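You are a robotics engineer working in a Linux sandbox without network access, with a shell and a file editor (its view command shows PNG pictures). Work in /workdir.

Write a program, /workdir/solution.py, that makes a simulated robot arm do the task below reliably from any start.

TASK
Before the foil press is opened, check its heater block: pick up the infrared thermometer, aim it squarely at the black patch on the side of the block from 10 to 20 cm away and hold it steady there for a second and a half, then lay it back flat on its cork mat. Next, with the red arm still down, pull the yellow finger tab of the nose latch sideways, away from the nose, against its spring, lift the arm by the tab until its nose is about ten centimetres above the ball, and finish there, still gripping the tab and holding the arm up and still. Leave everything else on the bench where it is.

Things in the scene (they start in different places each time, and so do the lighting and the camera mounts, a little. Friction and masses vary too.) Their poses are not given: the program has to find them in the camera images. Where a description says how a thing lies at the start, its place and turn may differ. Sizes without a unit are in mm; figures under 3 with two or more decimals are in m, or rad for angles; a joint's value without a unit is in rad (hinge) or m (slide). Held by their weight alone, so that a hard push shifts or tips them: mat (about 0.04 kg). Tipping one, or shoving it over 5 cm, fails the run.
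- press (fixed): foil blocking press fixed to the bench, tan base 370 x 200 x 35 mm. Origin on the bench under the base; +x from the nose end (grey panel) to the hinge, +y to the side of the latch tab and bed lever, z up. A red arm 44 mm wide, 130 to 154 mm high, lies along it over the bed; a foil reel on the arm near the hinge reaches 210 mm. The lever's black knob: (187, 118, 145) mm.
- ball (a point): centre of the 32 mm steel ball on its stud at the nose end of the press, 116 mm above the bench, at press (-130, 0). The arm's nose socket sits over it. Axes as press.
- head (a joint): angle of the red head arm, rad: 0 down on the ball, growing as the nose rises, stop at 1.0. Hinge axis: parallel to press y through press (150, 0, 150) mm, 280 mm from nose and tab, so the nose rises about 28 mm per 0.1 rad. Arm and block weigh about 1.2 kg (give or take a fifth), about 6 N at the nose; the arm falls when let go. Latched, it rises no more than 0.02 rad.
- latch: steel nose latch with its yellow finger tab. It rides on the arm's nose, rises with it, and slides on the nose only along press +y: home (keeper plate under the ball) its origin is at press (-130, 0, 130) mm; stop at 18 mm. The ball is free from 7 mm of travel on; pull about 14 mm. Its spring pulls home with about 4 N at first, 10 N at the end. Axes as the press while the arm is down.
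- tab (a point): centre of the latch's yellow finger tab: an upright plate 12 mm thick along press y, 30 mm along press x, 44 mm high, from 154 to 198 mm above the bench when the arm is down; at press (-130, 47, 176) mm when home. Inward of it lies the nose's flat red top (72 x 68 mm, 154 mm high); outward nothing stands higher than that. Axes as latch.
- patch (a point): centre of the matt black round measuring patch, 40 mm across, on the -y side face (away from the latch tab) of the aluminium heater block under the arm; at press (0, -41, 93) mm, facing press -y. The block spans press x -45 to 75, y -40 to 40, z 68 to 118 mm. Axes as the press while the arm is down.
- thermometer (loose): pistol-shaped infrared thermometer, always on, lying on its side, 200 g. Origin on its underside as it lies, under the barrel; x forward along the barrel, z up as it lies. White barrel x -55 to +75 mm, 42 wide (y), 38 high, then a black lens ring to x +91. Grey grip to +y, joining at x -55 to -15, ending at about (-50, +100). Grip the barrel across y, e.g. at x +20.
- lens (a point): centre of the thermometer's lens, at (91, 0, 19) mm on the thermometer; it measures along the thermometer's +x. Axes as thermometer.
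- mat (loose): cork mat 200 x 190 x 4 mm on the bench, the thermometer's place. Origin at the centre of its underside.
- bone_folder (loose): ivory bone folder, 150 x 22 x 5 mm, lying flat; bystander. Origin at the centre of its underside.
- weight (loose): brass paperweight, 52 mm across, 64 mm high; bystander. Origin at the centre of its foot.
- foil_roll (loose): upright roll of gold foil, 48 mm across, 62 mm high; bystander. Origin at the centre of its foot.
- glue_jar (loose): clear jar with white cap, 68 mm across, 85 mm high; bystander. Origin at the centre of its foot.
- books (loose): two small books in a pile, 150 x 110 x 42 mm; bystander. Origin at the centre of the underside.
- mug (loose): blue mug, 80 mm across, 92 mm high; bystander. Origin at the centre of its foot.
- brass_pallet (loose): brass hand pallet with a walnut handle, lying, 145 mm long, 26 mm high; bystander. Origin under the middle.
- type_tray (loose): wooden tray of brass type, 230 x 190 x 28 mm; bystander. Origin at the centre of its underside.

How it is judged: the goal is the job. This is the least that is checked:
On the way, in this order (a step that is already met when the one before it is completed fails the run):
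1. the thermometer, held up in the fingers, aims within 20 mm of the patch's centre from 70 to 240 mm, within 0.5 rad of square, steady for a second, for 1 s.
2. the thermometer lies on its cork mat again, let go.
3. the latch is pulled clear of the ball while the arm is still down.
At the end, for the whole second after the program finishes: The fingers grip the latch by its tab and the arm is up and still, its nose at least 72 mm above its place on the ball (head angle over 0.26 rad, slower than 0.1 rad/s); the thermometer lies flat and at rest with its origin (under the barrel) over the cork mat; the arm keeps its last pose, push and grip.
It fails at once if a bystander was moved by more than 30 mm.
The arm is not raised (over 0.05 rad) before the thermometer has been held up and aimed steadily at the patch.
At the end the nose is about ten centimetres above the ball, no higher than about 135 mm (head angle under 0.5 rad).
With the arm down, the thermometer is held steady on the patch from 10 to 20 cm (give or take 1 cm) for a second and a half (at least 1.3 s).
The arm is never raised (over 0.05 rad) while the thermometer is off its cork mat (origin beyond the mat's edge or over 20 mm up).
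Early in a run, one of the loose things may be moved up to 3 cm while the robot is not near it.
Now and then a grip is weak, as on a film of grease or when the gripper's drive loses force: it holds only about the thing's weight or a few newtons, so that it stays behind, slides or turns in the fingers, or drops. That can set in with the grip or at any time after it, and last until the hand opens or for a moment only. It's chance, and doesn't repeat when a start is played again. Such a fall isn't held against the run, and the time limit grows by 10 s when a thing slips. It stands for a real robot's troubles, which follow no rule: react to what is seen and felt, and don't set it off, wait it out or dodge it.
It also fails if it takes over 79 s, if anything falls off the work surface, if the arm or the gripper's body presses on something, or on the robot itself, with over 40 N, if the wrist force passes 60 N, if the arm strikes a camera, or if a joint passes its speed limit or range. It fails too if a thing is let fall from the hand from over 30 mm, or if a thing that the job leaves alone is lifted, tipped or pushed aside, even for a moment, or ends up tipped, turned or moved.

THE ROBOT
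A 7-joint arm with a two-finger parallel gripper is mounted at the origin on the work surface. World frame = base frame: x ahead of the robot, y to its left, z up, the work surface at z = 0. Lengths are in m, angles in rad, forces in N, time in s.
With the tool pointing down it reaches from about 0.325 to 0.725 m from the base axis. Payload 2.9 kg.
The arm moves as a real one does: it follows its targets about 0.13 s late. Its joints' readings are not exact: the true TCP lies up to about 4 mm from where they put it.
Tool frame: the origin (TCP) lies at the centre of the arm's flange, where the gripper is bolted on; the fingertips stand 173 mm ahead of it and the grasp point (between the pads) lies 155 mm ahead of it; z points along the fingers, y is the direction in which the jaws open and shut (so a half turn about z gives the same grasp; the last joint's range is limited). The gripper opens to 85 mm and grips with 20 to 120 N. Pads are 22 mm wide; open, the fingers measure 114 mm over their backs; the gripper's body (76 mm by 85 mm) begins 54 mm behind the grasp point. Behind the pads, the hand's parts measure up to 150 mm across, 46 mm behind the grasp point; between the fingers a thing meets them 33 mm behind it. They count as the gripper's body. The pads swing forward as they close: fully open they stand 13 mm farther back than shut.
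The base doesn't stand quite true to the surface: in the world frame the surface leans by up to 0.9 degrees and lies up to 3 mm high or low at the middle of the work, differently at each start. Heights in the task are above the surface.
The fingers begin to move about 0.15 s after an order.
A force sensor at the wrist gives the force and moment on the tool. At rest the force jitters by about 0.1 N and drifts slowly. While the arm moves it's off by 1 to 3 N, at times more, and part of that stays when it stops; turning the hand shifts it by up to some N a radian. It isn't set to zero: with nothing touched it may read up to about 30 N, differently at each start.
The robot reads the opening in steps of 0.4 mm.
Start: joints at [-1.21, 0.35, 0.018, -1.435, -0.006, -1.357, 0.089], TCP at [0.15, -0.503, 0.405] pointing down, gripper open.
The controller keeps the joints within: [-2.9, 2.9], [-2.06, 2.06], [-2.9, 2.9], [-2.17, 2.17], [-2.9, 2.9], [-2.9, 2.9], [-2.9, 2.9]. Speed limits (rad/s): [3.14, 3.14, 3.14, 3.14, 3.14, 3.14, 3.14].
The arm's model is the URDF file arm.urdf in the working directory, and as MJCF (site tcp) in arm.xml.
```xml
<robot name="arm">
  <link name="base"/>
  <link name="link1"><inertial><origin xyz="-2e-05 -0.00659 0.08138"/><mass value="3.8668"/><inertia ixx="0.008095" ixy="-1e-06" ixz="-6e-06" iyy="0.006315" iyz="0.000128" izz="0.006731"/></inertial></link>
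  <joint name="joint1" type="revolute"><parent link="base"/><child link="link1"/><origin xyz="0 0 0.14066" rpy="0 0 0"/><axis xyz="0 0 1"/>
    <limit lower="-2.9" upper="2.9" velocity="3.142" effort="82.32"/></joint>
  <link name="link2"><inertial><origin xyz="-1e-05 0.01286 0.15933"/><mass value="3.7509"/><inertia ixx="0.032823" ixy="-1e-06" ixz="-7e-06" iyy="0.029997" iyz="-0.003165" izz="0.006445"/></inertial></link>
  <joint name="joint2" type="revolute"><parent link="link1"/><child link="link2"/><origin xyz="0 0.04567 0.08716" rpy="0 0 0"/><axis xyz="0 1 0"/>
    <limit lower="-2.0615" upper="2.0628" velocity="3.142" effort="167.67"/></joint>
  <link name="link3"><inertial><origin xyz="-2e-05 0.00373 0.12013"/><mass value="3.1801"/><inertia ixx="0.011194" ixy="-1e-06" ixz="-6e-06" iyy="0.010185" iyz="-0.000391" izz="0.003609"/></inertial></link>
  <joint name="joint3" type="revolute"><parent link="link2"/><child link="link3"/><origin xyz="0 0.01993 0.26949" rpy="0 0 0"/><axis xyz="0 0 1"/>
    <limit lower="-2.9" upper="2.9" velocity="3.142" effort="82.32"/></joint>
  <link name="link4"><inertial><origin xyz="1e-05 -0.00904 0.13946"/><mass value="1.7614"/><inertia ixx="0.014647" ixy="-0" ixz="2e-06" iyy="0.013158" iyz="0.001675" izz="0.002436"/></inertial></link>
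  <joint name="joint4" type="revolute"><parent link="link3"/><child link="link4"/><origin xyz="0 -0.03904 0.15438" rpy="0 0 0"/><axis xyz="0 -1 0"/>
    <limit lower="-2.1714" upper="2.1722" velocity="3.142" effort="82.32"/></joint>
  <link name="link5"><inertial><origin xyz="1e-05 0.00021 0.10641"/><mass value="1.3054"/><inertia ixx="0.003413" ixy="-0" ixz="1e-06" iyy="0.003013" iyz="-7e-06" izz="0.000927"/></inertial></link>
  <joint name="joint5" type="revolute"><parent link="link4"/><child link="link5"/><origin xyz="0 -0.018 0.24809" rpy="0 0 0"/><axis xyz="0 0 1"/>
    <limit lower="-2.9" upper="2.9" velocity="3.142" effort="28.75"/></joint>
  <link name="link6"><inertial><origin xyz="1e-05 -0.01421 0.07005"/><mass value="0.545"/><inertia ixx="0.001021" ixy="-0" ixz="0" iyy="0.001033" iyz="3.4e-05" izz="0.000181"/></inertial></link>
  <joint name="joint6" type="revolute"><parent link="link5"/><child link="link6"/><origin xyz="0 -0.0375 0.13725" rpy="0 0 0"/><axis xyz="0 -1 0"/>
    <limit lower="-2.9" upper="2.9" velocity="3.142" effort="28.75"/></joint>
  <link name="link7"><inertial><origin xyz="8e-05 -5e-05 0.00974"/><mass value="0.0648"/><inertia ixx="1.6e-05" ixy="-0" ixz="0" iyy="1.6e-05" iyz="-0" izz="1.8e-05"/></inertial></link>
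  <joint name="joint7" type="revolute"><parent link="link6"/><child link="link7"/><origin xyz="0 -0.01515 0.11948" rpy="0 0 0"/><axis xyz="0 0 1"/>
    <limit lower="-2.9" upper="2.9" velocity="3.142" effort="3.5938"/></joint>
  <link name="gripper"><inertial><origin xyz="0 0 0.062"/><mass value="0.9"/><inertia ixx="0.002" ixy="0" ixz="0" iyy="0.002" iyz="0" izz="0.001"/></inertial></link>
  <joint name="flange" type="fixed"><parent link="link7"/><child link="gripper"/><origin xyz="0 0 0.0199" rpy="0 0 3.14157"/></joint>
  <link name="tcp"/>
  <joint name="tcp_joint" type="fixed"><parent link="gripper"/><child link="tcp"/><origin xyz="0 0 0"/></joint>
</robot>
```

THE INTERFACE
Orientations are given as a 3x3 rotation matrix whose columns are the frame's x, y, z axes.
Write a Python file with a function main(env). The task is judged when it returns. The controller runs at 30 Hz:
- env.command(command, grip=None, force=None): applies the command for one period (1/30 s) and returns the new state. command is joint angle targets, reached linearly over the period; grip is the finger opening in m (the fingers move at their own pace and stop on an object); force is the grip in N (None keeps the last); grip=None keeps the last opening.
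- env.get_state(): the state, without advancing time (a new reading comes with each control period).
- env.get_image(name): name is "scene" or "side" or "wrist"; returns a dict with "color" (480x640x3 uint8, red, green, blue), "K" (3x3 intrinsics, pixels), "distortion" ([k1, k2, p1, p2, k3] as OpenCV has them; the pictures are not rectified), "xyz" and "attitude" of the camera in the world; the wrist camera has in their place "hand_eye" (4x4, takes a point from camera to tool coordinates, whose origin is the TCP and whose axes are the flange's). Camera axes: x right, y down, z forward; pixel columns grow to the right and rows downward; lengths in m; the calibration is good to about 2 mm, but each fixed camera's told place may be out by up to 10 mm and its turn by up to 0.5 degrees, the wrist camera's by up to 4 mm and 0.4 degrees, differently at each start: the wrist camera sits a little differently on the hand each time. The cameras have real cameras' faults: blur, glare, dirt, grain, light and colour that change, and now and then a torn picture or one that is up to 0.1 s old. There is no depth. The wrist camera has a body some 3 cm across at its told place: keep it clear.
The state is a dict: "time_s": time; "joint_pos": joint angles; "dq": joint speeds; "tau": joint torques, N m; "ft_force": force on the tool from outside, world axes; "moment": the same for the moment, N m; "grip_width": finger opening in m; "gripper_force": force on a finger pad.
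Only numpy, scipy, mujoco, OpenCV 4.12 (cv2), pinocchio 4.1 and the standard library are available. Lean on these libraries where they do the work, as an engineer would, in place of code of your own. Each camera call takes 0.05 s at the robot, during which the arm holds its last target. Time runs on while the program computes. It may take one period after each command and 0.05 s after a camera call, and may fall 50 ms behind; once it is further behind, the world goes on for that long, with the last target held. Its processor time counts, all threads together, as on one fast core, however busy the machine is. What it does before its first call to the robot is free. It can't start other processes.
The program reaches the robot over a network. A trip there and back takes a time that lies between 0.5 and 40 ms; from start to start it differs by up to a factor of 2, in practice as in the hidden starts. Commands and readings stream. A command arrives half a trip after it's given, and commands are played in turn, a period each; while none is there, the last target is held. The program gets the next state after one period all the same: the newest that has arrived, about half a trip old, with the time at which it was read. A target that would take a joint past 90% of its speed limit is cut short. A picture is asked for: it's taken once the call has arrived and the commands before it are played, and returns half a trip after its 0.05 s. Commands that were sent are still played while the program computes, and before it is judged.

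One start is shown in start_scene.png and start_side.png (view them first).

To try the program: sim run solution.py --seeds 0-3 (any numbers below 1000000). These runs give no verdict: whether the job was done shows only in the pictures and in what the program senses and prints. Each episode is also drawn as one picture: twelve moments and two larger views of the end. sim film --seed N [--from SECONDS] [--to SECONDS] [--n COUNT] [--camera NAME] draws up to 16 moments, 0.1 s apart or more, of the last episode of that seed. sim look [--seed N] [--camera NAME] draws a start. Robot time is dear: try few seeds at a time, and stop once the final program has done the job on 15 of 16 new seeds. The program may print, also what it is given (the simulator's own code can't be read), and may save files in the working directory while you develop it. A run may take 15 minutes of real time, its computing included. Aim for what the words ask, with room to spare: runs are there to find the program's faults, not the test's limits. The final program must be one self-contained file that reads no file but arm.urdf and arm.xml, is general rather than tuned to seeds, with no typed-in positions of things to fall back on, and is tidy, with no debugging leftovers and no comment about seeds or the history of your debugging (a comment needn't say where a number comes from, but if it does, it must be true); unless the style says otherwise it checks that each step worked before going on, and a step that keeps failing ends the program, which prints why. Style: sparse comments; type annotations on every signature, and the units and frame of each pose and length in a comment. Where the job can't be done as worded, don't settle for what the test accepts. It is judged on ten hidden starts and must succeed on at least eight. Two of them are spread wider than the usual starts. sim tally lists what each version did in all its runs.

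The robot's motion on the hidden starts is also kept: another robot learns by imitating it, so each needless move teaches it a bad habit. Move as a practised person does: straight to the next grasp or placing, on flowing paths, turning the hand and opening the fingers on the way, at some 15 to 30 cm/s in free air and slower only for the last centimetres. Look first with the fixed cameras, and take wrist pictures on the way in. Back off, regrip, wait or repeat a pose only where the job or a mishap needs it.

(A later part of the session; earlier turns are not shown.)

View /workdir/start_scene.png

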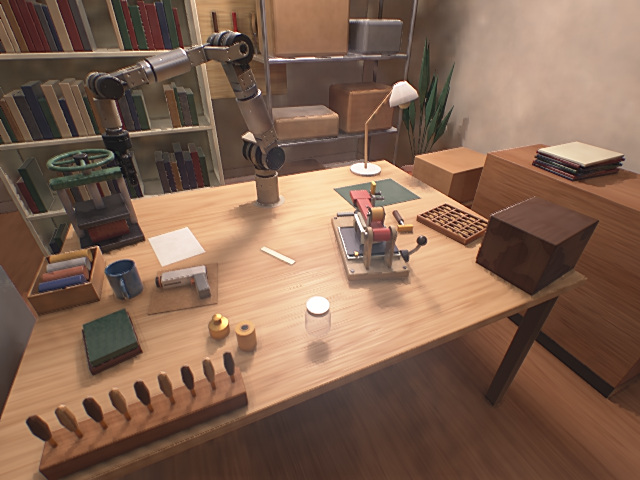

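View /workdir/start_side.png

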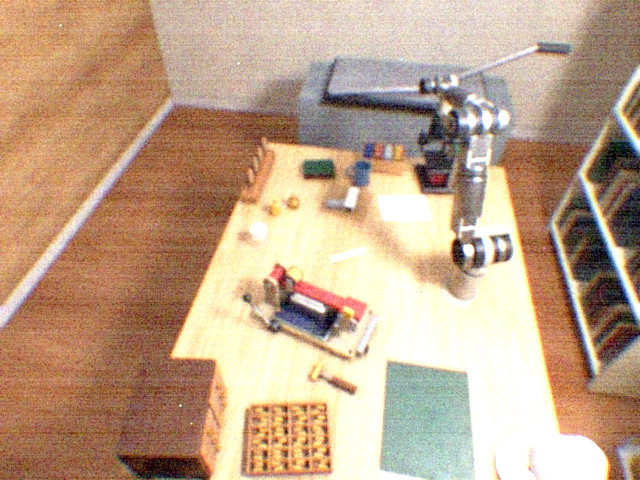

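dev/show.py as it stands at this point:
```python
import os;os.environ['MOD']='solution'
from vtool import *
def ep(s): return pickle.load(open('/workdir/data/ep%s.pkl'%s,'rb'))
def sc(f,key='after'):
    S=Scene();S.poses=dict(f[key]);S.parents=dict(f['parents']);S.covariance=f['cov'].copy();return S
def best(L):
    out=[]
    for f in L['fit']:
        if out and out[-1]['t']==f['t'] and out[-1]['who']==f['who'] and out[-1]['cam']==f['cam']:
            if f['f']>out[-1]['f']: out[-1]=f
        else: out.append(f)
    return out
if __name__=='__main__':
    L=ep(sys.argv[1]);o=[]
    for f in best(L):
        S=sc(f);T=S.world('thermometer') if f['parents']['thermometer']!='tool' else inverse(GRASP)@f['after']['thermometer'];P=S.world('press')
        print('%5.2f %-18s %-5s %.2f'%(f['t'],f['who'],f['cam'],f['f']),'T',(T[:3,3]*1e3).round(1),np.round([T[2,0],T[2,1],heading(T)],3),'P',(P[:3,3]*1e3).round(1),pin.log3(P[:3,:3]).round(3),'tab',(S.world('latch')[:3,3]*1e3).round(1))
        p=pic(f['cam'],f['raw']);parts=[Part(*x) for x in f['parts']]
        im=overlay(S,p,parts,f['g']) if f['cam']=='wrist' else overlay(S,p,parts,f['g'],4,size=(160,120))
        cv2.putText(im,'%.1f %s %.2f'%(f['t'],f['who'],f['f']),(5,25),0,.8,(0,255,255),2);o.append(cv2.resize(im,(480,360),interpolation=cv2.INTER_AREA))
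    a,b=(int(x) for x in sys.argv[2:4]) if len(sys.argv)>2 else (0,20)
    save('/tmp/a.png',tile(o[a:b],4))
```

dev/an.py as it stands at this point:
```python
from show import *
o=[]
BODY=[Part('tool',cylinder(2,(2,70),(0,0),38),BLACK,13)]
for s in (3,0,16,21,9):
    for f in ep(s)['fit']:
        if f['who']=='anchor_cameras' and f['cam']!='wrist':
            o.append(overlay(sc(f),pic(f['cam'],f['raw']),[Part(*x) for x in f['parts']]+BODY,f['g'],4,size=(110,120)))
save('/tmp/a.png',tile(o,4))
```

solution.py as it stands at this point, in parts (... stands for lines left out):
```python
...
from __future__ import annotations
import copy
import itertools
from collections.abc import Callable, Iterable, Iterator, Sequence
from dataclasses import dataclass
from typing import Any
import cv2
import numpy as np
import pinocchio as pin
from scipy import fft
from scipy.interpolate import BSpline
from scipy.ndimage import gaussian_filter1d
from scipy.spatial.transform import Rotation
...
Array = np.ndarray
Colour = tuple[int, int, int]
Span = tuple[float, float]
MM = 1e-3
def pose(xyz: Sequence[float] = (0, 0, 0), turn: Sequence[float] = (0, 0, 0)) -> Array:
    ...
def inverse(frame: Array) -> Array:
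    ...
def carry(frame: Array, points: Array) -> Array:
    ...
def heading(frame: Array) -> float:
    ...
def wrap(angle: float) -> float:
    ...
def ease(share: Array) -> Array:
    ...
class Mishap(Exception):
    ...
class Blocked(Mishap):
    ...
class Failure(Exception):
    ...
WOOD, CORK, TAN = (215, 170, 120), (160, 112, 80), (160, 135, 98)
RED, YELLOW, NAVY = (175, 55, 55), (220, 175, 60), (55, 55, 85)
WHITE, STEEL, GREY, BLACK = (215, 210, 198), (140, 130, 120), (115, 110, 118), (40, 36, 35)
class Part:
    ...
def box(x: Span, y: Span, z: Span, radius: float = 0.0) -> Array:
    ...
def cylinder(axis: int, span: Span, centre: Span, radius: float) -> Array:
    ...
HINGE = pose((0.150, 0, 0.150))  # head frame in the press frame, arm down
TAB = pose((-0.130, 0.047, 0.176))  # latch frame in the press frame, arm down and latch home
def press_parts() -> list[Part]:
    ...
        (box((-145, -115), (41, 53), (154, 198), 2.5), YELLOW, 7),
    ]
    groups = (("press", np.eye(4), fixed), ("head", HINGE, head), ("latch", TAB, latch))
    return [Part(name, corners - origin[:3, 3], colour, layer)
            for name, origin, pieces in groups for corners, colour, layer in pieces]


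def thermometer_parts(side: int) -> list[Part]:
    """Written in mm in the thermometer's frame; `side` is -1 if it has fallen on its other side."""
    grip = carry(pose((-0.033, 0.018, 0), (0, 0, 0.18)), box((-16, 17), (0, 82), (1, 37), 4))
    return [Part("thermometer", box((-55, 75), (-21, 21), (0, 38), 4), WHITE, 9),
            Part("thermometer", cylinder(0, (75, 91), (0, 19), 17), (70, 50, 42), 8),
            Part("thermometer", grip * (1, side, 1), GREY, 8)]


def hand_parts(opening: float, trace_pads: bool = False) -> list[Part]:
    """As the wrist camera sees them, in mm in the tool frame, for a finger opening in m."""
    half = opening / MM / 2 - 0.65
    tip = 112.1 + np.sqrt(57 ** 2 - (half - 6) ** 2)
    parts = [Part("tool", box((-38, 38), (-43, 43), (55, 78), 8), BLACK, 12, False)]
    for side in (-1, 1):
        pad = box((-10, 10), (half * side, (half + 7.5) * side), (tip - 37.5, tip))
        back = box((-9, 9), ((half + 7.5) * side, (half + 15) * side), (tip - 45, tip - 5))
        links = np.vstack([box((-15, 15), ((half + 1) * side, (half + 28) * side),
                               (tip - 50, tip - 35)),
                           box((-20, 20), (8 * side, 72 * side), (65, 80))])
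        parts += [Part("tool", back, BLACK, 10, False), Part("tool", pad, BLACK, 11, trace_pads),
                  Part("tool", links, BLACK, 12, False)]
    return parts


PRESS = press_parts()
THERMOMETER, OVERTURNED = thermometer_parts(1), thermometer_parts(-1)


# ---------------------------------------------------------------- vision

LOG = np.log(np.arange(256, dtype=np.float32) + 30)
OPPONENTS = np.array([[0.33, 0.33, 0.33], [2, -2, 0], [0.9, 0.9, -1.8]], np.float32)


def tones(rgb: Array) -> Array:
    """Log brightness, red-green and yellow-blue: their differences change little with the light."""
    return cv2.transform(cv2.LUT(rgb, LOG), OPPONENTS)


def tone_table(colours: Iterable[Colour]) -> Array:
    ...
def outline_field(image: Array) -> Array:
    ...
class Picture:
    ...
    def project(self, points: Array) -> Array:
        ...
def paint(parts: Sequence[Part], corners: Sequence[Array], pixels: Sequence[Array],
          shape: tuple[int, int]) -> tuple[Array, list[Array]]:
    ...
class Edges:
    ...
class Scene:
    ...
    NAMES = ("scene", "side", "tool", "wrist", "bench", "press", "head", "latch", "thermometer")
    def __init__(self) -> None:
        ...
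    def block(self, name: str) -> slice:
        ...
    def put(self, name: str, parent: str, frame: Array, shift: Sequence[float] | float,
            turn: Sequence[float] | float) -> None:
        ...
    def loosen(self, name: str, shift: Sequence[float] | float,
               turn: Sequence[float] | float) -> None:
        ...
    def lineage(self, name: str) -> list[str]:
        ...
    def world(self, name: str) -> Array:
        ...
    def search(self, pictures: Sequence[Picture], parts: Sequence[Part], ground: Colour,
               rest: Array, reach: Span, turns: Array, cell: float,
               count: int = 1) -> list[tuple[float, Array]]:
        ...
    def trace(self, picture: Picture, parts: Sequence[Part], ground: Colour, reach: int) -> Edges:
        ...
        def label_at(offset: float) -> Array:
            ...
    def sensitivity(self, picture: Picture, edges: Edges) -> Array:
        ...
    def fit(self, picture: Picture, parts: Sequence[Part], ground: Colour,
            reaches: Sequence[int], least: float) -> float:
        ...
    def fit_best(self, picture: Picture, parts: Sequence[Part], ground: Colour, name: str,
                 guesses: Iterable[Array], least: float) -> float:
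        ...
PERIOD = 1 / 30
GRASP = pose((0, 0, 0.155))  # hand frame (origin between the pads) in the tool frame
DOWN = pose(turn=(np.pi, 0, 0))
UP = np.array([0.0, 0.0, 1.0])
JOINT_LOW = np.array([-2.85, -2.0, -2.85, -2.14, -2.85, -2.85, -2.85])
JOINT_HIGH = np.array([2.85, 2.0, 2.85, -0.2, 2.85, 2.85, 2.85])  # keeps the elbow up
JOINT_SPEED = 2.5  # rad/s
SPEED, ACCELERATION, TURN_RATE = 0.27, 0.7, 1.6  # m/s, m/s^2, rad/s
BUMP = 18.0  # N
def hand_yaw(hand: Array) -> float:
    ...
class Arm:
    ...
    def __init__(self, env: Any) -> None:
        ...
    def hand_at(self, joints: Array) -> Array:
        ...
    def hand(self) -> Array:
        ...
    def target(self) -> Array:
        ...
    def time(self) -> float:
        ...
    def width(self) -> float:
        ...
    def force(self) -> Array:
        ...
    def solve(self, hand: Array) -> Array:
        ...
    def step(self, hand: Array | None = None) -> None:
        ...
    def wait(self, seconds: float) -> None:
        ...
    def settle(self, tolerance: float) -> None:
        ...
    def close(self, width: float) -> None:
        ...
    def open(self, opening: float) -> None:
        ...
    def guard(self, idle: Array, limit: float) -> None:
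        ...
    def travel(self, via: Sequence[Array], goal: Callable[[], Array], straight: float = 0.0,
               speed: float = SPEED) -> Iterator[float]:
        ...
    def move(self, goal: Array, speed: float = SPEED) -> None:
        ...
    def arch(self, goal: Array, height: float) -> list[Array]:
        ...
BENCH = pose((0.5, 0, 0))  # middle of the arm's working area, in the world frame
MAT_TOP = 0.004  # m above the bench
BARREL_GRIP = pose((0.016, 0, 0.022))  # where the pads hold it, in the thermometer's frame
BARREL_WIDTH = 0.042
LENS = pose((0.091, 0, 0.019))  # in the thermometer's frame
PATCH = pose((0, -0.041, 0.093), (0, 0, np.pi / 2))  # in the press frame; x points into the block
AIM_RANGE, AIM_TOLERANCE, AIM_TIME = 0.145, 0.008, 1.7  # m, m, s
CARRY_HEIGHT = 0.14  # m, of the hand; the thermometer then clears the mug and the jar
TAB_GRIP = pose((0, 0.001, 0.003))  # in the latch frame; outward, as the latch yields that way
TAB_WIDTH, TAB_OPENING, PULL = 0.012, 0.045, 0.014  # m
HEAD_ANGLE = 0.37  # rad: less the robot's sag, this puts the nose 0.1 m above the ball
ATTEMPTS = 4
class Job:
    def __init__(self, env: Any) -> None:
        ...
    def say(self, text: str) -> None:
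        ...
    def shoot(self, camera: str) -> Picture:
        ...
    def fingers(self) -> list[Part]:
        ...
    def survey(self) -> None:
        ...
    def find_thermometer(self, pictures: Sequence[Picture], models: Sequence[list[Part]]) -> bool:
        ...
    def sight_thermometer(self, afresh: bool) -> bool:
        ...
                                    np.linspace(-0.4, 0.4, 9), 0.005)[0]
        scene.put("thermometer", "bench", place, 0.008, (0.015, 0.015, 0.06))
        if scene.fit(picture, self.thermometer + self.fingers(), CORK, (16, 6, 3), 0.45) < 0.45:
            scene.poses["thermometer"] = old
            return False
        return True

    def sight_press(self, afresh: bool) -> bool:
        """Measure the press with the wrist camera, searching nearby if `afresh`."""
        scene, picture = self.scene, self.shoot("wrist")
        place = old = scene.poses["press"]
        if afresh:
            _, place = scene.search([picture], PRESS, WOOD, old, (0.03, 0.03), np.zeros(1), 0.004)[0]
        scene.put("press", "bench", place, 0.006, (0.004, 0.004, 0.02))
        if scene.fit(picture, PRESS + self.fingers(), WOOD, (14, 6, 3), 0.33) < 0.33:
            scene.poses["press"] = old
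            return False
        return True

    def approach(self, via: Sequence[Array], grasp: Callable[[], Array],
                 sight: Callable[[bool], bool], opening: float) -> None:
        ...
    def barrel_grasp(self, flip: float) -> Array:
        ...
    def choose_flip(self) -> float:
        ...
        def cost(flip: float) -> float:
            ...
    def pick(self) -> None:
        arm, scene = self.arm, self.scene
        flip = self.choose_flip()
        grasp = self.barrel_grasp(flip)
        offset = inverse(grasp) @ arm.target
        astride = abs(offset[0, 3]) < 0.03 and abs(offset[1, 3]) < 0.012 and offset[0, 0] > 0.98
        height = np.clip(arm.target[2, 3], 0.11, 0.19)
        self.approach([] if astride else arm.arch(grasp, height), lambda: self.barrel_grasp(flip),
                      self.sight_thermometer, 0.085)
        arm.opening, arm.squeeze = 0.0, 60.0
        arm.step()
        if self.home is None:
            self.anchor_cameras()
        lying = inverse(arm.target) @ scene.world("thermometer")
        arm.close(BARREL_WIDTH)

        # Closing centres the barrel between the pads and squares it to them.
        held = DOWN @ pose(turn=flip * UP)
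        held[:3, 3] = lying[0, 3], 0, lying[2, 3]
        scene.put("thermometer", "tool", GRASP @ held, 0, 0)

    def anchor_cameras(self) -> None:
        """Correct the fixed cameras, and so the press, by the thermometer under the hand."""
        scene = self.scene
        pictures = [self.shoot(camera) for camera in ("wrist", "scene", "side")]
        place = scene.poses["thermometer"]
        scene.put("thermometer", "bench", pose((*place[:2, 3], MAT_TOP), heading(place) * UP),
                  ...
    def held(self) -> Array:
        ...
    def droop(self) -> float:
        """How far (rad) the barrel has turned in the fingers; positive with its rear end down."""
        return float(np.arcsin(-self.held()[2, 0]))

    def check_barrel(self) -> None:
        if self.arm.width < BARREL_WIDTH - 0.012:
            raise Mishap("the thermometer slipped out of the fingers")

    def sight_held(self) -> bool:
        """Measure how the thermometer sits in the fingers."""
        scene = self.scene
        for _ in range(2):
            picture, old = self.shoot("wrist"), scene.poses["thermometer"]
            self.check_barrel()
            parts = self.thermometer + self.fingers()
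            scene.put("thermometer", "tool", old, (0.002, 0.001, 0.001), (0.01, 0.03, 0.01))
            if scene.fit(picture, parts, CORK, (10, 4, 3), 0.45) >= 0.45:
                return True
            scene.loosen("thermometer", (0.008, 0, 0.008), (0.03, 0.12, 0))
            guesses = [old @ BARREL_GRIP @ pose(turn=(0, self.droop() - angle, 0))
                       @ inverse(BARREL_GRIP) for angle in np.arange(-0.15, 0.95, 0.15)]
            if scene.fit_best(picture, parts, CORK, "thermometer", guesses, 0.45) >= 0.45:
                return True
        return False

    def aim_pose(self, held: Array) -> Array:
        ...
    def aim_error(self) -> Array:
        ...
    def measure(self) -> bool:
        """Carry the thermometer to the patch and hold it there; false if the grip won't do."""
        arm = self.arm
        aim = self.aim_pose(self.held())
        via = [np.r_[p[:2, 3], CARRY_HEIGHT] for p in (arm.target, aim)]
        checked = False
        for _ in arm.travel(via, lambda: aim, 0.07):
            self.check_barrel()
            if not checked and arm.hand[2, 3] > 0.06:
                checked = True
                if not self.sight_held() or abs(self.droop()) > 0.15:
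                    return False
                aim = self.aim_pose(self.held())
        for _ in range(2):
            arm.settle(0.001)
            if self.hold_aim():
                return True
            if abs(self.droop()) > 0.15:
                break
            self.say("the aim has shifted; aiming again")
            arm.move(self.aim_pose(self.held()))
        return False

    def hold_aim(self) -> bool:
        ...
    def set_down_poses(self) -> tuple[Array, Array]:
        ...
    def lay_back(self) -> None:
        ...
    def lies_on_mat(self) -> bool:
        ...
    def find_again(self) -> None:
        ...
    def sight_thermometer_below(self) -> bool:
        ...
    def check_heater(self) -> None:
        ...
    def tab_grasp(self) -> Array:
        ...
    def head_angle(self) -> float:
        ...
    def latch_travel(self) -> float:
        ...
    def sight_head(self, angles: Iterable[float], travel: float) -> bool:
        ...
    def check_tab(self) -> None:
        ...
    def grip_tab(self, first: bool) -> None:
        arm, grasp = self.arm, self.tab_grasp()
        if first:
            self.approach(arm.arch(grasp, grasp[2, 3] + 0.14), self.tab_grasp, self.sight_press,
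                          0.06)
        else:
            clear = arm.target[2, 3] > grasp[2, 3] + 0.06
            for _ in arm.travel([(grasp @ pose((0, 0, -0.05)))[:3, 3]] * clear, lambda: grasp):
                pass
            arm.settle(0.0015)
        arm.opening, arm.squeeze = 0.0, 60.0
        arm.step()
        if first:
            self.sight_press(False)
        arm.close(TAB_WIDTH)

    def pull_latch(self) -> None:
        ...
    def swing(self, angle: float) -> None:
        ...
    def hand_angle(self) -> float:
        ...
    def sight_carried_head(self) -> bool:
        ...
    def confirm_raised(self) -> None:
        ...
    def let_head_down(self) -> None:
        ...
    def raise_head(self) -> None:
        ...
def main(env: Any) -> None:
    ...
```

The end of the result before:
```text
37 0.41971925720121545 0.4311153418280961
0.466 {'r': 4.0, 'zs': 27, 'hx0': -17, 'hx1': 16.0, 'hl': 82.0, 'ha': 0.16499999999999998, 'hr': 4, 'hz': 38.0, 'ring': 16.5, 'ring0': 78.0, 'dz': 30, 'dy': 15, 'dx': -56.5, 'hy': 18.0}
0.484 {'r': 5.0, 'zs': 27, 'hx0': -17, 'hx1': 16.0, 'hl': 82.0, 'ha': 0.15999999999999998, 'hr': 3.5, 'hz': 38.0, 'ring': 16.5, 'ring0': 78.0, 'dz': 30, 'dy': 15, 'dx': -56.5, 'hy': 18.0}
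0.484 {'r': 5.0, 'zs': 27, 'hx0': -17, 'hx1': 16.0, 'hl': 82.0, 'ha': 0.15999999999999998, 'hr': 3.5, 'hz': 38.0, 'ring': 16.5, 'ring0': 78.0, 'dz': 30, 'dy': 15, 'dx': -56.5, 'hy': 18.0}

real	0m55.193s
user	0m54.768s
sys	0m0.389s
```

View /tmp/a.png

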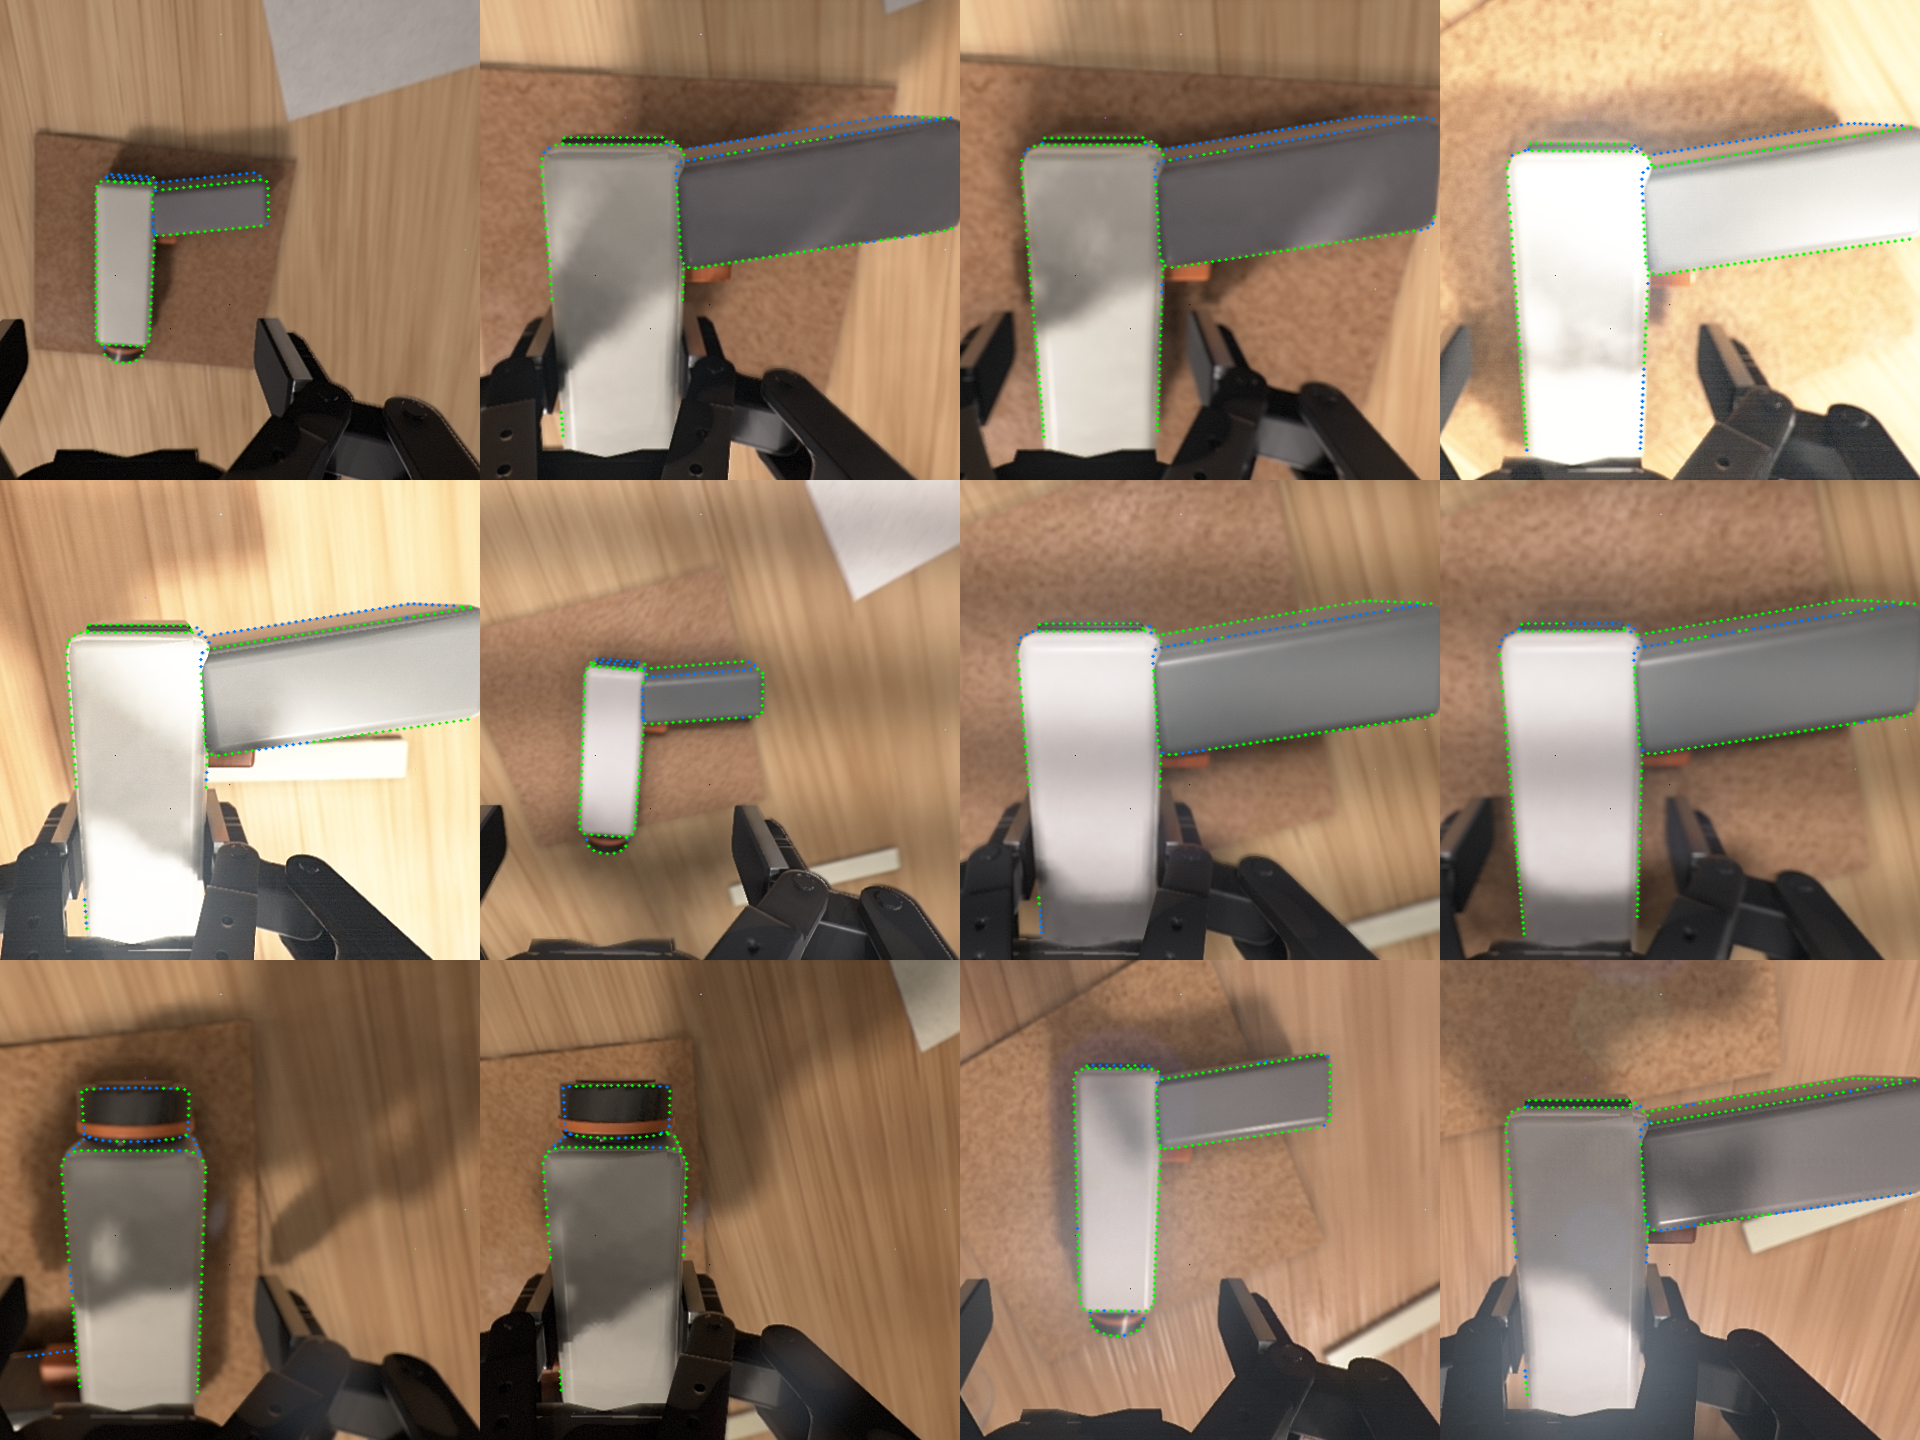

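```bash
cd /workdir/dev; export OMP_NUM_THREADS=1 OPENBLAS_NUM_THREADS=1; python - <<'E'
s=open('p1_vision.py').read()
a=s.index("def thermometer_parts");b=s.index("def hand_parts")
s=s[:a]+'''def thermometer_parts(side: int) -> list[Part]:
    """Written in mm in the thermometer's frame; `side` is -1 if it has fallen on its other side.

    Tops and flanks are separate parts because the glossy flanks take on the bench's colour.
    """
    def grip(z: Span) -> Array:
        corners = carry(pose((-0.033, 0.018, 0), (0, 0, 0.16)), box((-17, 16), (0, 82), z, 3.5))
        return np.maximum(corners, (-1, 0.018, -1)) * (1, side, 1)

    pieces = [
        (box((-55, 75), (-21, 21), (0, 38), 5), (190, 175, 155), 7),
        (grip((1, 38)), (125, 105, 95), 7),
        (cylinder(0, (78, 91), (0, 19), 16.5), (70, 50, 42), 8),
        (box((-56.5, -54), (-15, 15), (26, 30)), (70, 50, 42), 8),
        (box((-55, 75), (-21, 21), (28, 38), 5), WHITE, 9),
        (grip((31, 38)), GREY, 10),
    ]
    return [Part("thermometer", *piece) for piece in pieces]


'''+s[b:]
a=s.index("def hand_parts");b=s.index("PRESS = press_parts")
s=s[:a]+'''def hand_parts(opening: float, trace_pads: bool = False) -> list[Part]:
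    """As the wrist camera sees them, in mm in the tool frame, for a finger opening in m."""
    half = opening / MM / 2 - 0.65
    tip = 112.1 + np.sqrt(57 ** 2 - (half - 6) ** 2)
    parts = [Part("tool", box((-38, 38), (-43, 43), (55, 78), 8), BLACK, 13, False)]
    for side in (-1, 1):
        pad = box((-10, 10), (half * side, (half + 7.5) * side), (tip - 37.5, tip))
        back = box((-9, 9), ((half + 7.5) * side, (half + 15) * side), (tip - 45, tip - 5))
        links = np.vstack([box((-15, 15), ((half + 1) * side, (half + 28) * side),
                               (tip - 50, tip - 35)),
                           box((-20, 20), (8 * side, 72 * side), (65, 80))])
        parts += [Part("tool", back, BLACK, 11, False), Part("tool", pad, BLACK, 12, trace_pads),
                  Part("tool", links, BLACK, 13, False)]
    return parts


def gripper_parts() -> list[Part]:
    """The open hand and the wrist as the fixed cameras see them, in mm in the tool frame."""
    fingers = [np.vstack([box((-11, 11), (35 * side, 52 * side), (150, 162)),
                          box((-16, 16), (12 * side, 66 * side), (75, 115))]) for side in (-1, 1)]
    return [*(Part("tool", finger, BLACK, 11, False) for finger in fingers),
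            Part("tool", box((-18, 18), (-42, 42), (50, 90)), BLACK, 12),
            Part("tool", cylinder(2, (2, 52), (0, 0), 38), BLACK, 13),
            Part("tool", cylinder(2, (-100, 0), (0, 0), 27), (175, 150, 120), 14)]


'''+s[b:]
s=s.replace("PRESS = press_parts()\n","PRESS, GRIPPER = press_parts(), gripper_parts()\n")
open('p1_vision.py','w').write(s)
E
cat p1_vision.py p2_task.py > ../solution.py
cat > held.py <<'E'
from show import *
def turned(ref,a): return ref@BARREL_GRIP@pose(turn=(0,a,0))@inverse(BARREL_GRIP)
for s in sys.argv[1:]:
    L=ep(s);ref=None;last=None
    for f in L['fit']:
        if f['who']!='sight_held' or f['t']==last:continue
        last=f['t']
        if ref is None: ref=f['before']['thermometer']
        p=pic('wrist',f['raw']);parts=THERMOMETER+[Part(x[0],x[1],x[2],x[3]+2,x[4]) for x in f['parts'] if x[0]=='tool'];r=[]
        for a in(0,-.03,.03,-.06,.06,-.12,.12):
            S=sc(f,'before');S.put('thermometer','tool',turned(ref,a),(.001,.0007,.0005),.003);r.append(S.fit(p,parts,CORK,(5,3),0))
        S.put('thermometer','tool',ref,(.006,.001,.004),(.02,.1,.01));t=time.process_time()
        b=S.fit_best(p,parts,CORK,'thermometer',[turned(ref,a) for a in np.arange(-.07,.9,.15)],0);H=inverse(GRASP)@S.poses['thermometer']
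        print(s,'%.1f'%f['t'],np.round(r,2),'free %.2f droop %.3f'%(b,-H[2,0]),((inverse(H)[:3,3]-inverse(inverse(GRASP)@ref)[:3,3])*1e3).round(1),round(time.process_time()-t,2))
E
python held.py 3 0 16 21 9
cat > an.py <<'E'
from show import *
o=[]
for s in sys.argv[1:]:
    L=ep(s);A=[f for f in L['fit'] if f['who']=='anchor_cameras'];truth=sc([f for f in L['fit'] if f['who']=='sight_press'][-1]).world('press')
    err=lambda S:((inverse(truth@PATCH)@S.world('press')@PATCH@pose((-AIM_RANGE*0,0,0)))[:3,3]*1e3).round(1)
    S=sc(A[0],'before');e0=err(S);r=[S.fit(pic('wrist',A[0]['raw']),THERMOMETER+hand_parts(.08),CORK,(14,6,3),.45)]
    for f in A[1:]:
        p=pic(f['cam'],f['raw']);r.append(S.fit(p,THERMOMETER+GRIPPER,WOOD,(8,4,2),.3));o.append(overlay(S,p,THERMOMETER+GRIPPER,WOOD,4,size=(110,120)))
    print(s,np.round(r,2),'raw',e0,'run',err(sc(A[-1])),'new',err(S))
save('/tmp/a.png',tile(o[:16],4))
E
python an.py 3 0 16 21 9
```

View /tmp/a.png

```text
3 4.5 [0.6  0.61 0.59 0.58 0.5  0.37 0.29] free 0.72 droop 0.005 [0.3 0.3 0.5] 0.11
3 6.2 [0.71 0.61 0.62 0.57 0.3  0.35 0.31] free 0.74 droop -0.055 [1.1 0.2 3.4] 0.16
3 6.7 [0.69 0.6  0.64 0.56 0.3  0.35 0.33] free 0.74 droop 0.007 [0.5 0.4 0.9] 0.14
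3 7.2 [0.7  0.6  0.63 0.56 0.3  0.35 0.33] free 0.74 droop -0.005 [0.7 0.5 1.4] 0.12
3 7.7 [0.7  0.6  0.63 0.56 0.3  0.35 0.34] free 0.74 droop 0.011 [0.5 0.4 0.7] 0.11
3 9.0 [0.63 0.6  0.56 0.58 0.34 0.38 0.35] free 0.69 droop -0.017 [1.1 0.2 1. ] 0.12
0 4.5 [0.69 0.66 0.63 0.6  0.56 0.31 0.22] free 0.70 droop 0.001 [-0.2  0.3 -0.2] 0.11
0 6.5 [0.63 0.63 0.61 0.61 0.55 0.28 0.31] free 0.64 droop -0.004 [-0.1  0.2  0.2] 0.12
0 7.3 [0.7  0.71 0.67 0.67 0.64 0.37 0.33] free 0.72 droop -0.007 [-0.1  0.2  0.5] 0.12
0 7.9 [0.67 0.68 0.66 0.63 0.6  0.35 0.31] free 0.68 droop -0.011 [-0.1  0.2  0.7] 0.12
0 8.4 [0.7  0.7  0.7  0.63 0.63 0.37 0.35] free 0.70 droop -0.008 [-0.1  0.2  0.5] 0.12
0 8.9 [0.69 0.7  0.69 0.64 0.61 0.38 0.32] free 0.70 droop -0.011 [-0.1  0.2  0.7] 0.12
0 10.6 [0.62 0.62 0.61 0.59 0.5  0.35 0.28] free 0.67 droop -0.036 [0.3 0.1 1.1] 0.11
16 4.8 [0.74 0.53 0.51 0.55 0.36 0.64 0.44] free 0.74 droop -0.002 [1.4 0.2 0.3] 0.12
16 6.8 [0.73 0.55 0.49 0.43 0.37 0.48 0.34] free 0.73 droop -0.002 [1.5 0.1 0. ] 0.12
16 7.3 [0.74 0.55 0.48 0.44 0.38 0.48 0.35] free 0.73 droop -0.003 [1.5 0.2 0.1] 0.16
16 7.8 [0.74 0.55 0.45 0.44 0.39 0.46 0.39] free 0.73 droop -0.003 [1.5 0.2 0.1] 0.13
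16 8.3 [0.71 0.55 0.44 0.43 0.41 0.48 0.34] free 0.73 droop -0.002 [1.5 0.2 0.1] 0.12
16 9.9 [0.45 0.5  0.35 0.44 0.33 0.59 0.25] free 0.81 droop -0.026 [1.9 0.1 0.9] 0.12
21 4.7 [0.72 0.69 0.63 0.44 0.55 0.51 0.42] free 0.74 droop 0.003 [-0.5 -0.3 -0.5] 0.1
21 8.6 [0.58 0.53 0.57 0.57 0.44 0.37 0.43] free 0.59 droop 0.093 [-0.8 -0.4  1.6] 0.1
21 9.1 [0.58 0.54 0.54 0.58 0.45 0.36 0.42] free 0.58 droop -0.146 [-1.1 -0.3 -4.9] 0.1
21 9.7 [0.56 0.54 0.54 0.6  0.44 0.37 0.43] free 0.58 droop 0.099 [-0.6 -0.3  2.3] 0.1
21 10.2 [0.56 0.51 0.53 0.58 0.44 0.36 0.42] free 0.58 droop 0.095 [-0.8 -0.4  1.7] 0.1
21 13.4 [0.74 0.63 0.57 0.45 0.61 0.44 0.39] free 0.70 droop 0.054 [-1.3 -0.5  1.3] 0.1
9 5.1 [0.73 0.73 0.36 0.65 0.44 0.68 0.41] free 0.77 droop -0.009 [1.7 0.3 0.2] 0.12
9 6.8 [0.63 0.61 0.48 0.53 0.44 0.54 0.47] free 0.74 droop -0.043 [2.  0.3 2.4] 0.11
9 7.2 [0.77 0.56 0.42 0.49 0.42 0.54 0.47] free 0.69 droop -0.042 [2.1 0.3 2.1] 0.13
9 7.7 [0.56 0.61 0.4  0.51 0.39 0.55 0.39] free 0.78 droop -0.035 [2.  0.3 1.8] 0.11
9 8.2 [0.6  0.6  0.39 0.51 0.36 0.53 0.4 ] free 0.80 droop -0.035 [2.  0.3 1.9] 0.11
9 8.7 [0.59 0.61 0.39 0.5  0.37 0.54 0.36] free 0.80 droop -0.038 [2.1 0.3 1.9] 0.12
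9 9.9 [0.61 0.71 0.37 0.64 0.43 0.68 0.29] free 0.75 droop -0.029 [2.  0.1 0.9] 0.11
3 [0.67 0.79 0.37] raw [-6.  -8.7  4.1] run [ 0.5 -4.   2.3] new [-1.1 -6.4  3.6]
0 [0.74 0.61 0.42] raw [ 0.7  5.6 -0.9] run [ 1.7  0.5 -0.5] new [ 4.6  0.9 -1.7]
16 [0.76 0.7  0.38] raw [ -5.3 -15.4   0.4] run [ -1.7 -12.3   3.2] new [-1.9 -9.1  1.3]
21 [0.67 0.66 0.39] raw [-3.8 -0.5 -0.2] run [ 3.9 -0.5  1. ] new [ 1.5 -0.9  1.8]
9 [0.81 0.76 0.42] raw [ 7.6 -0.4  1.5] run [ 5.9 -0.8  0.7] new [ 4.6 -2.1  1.2]
```

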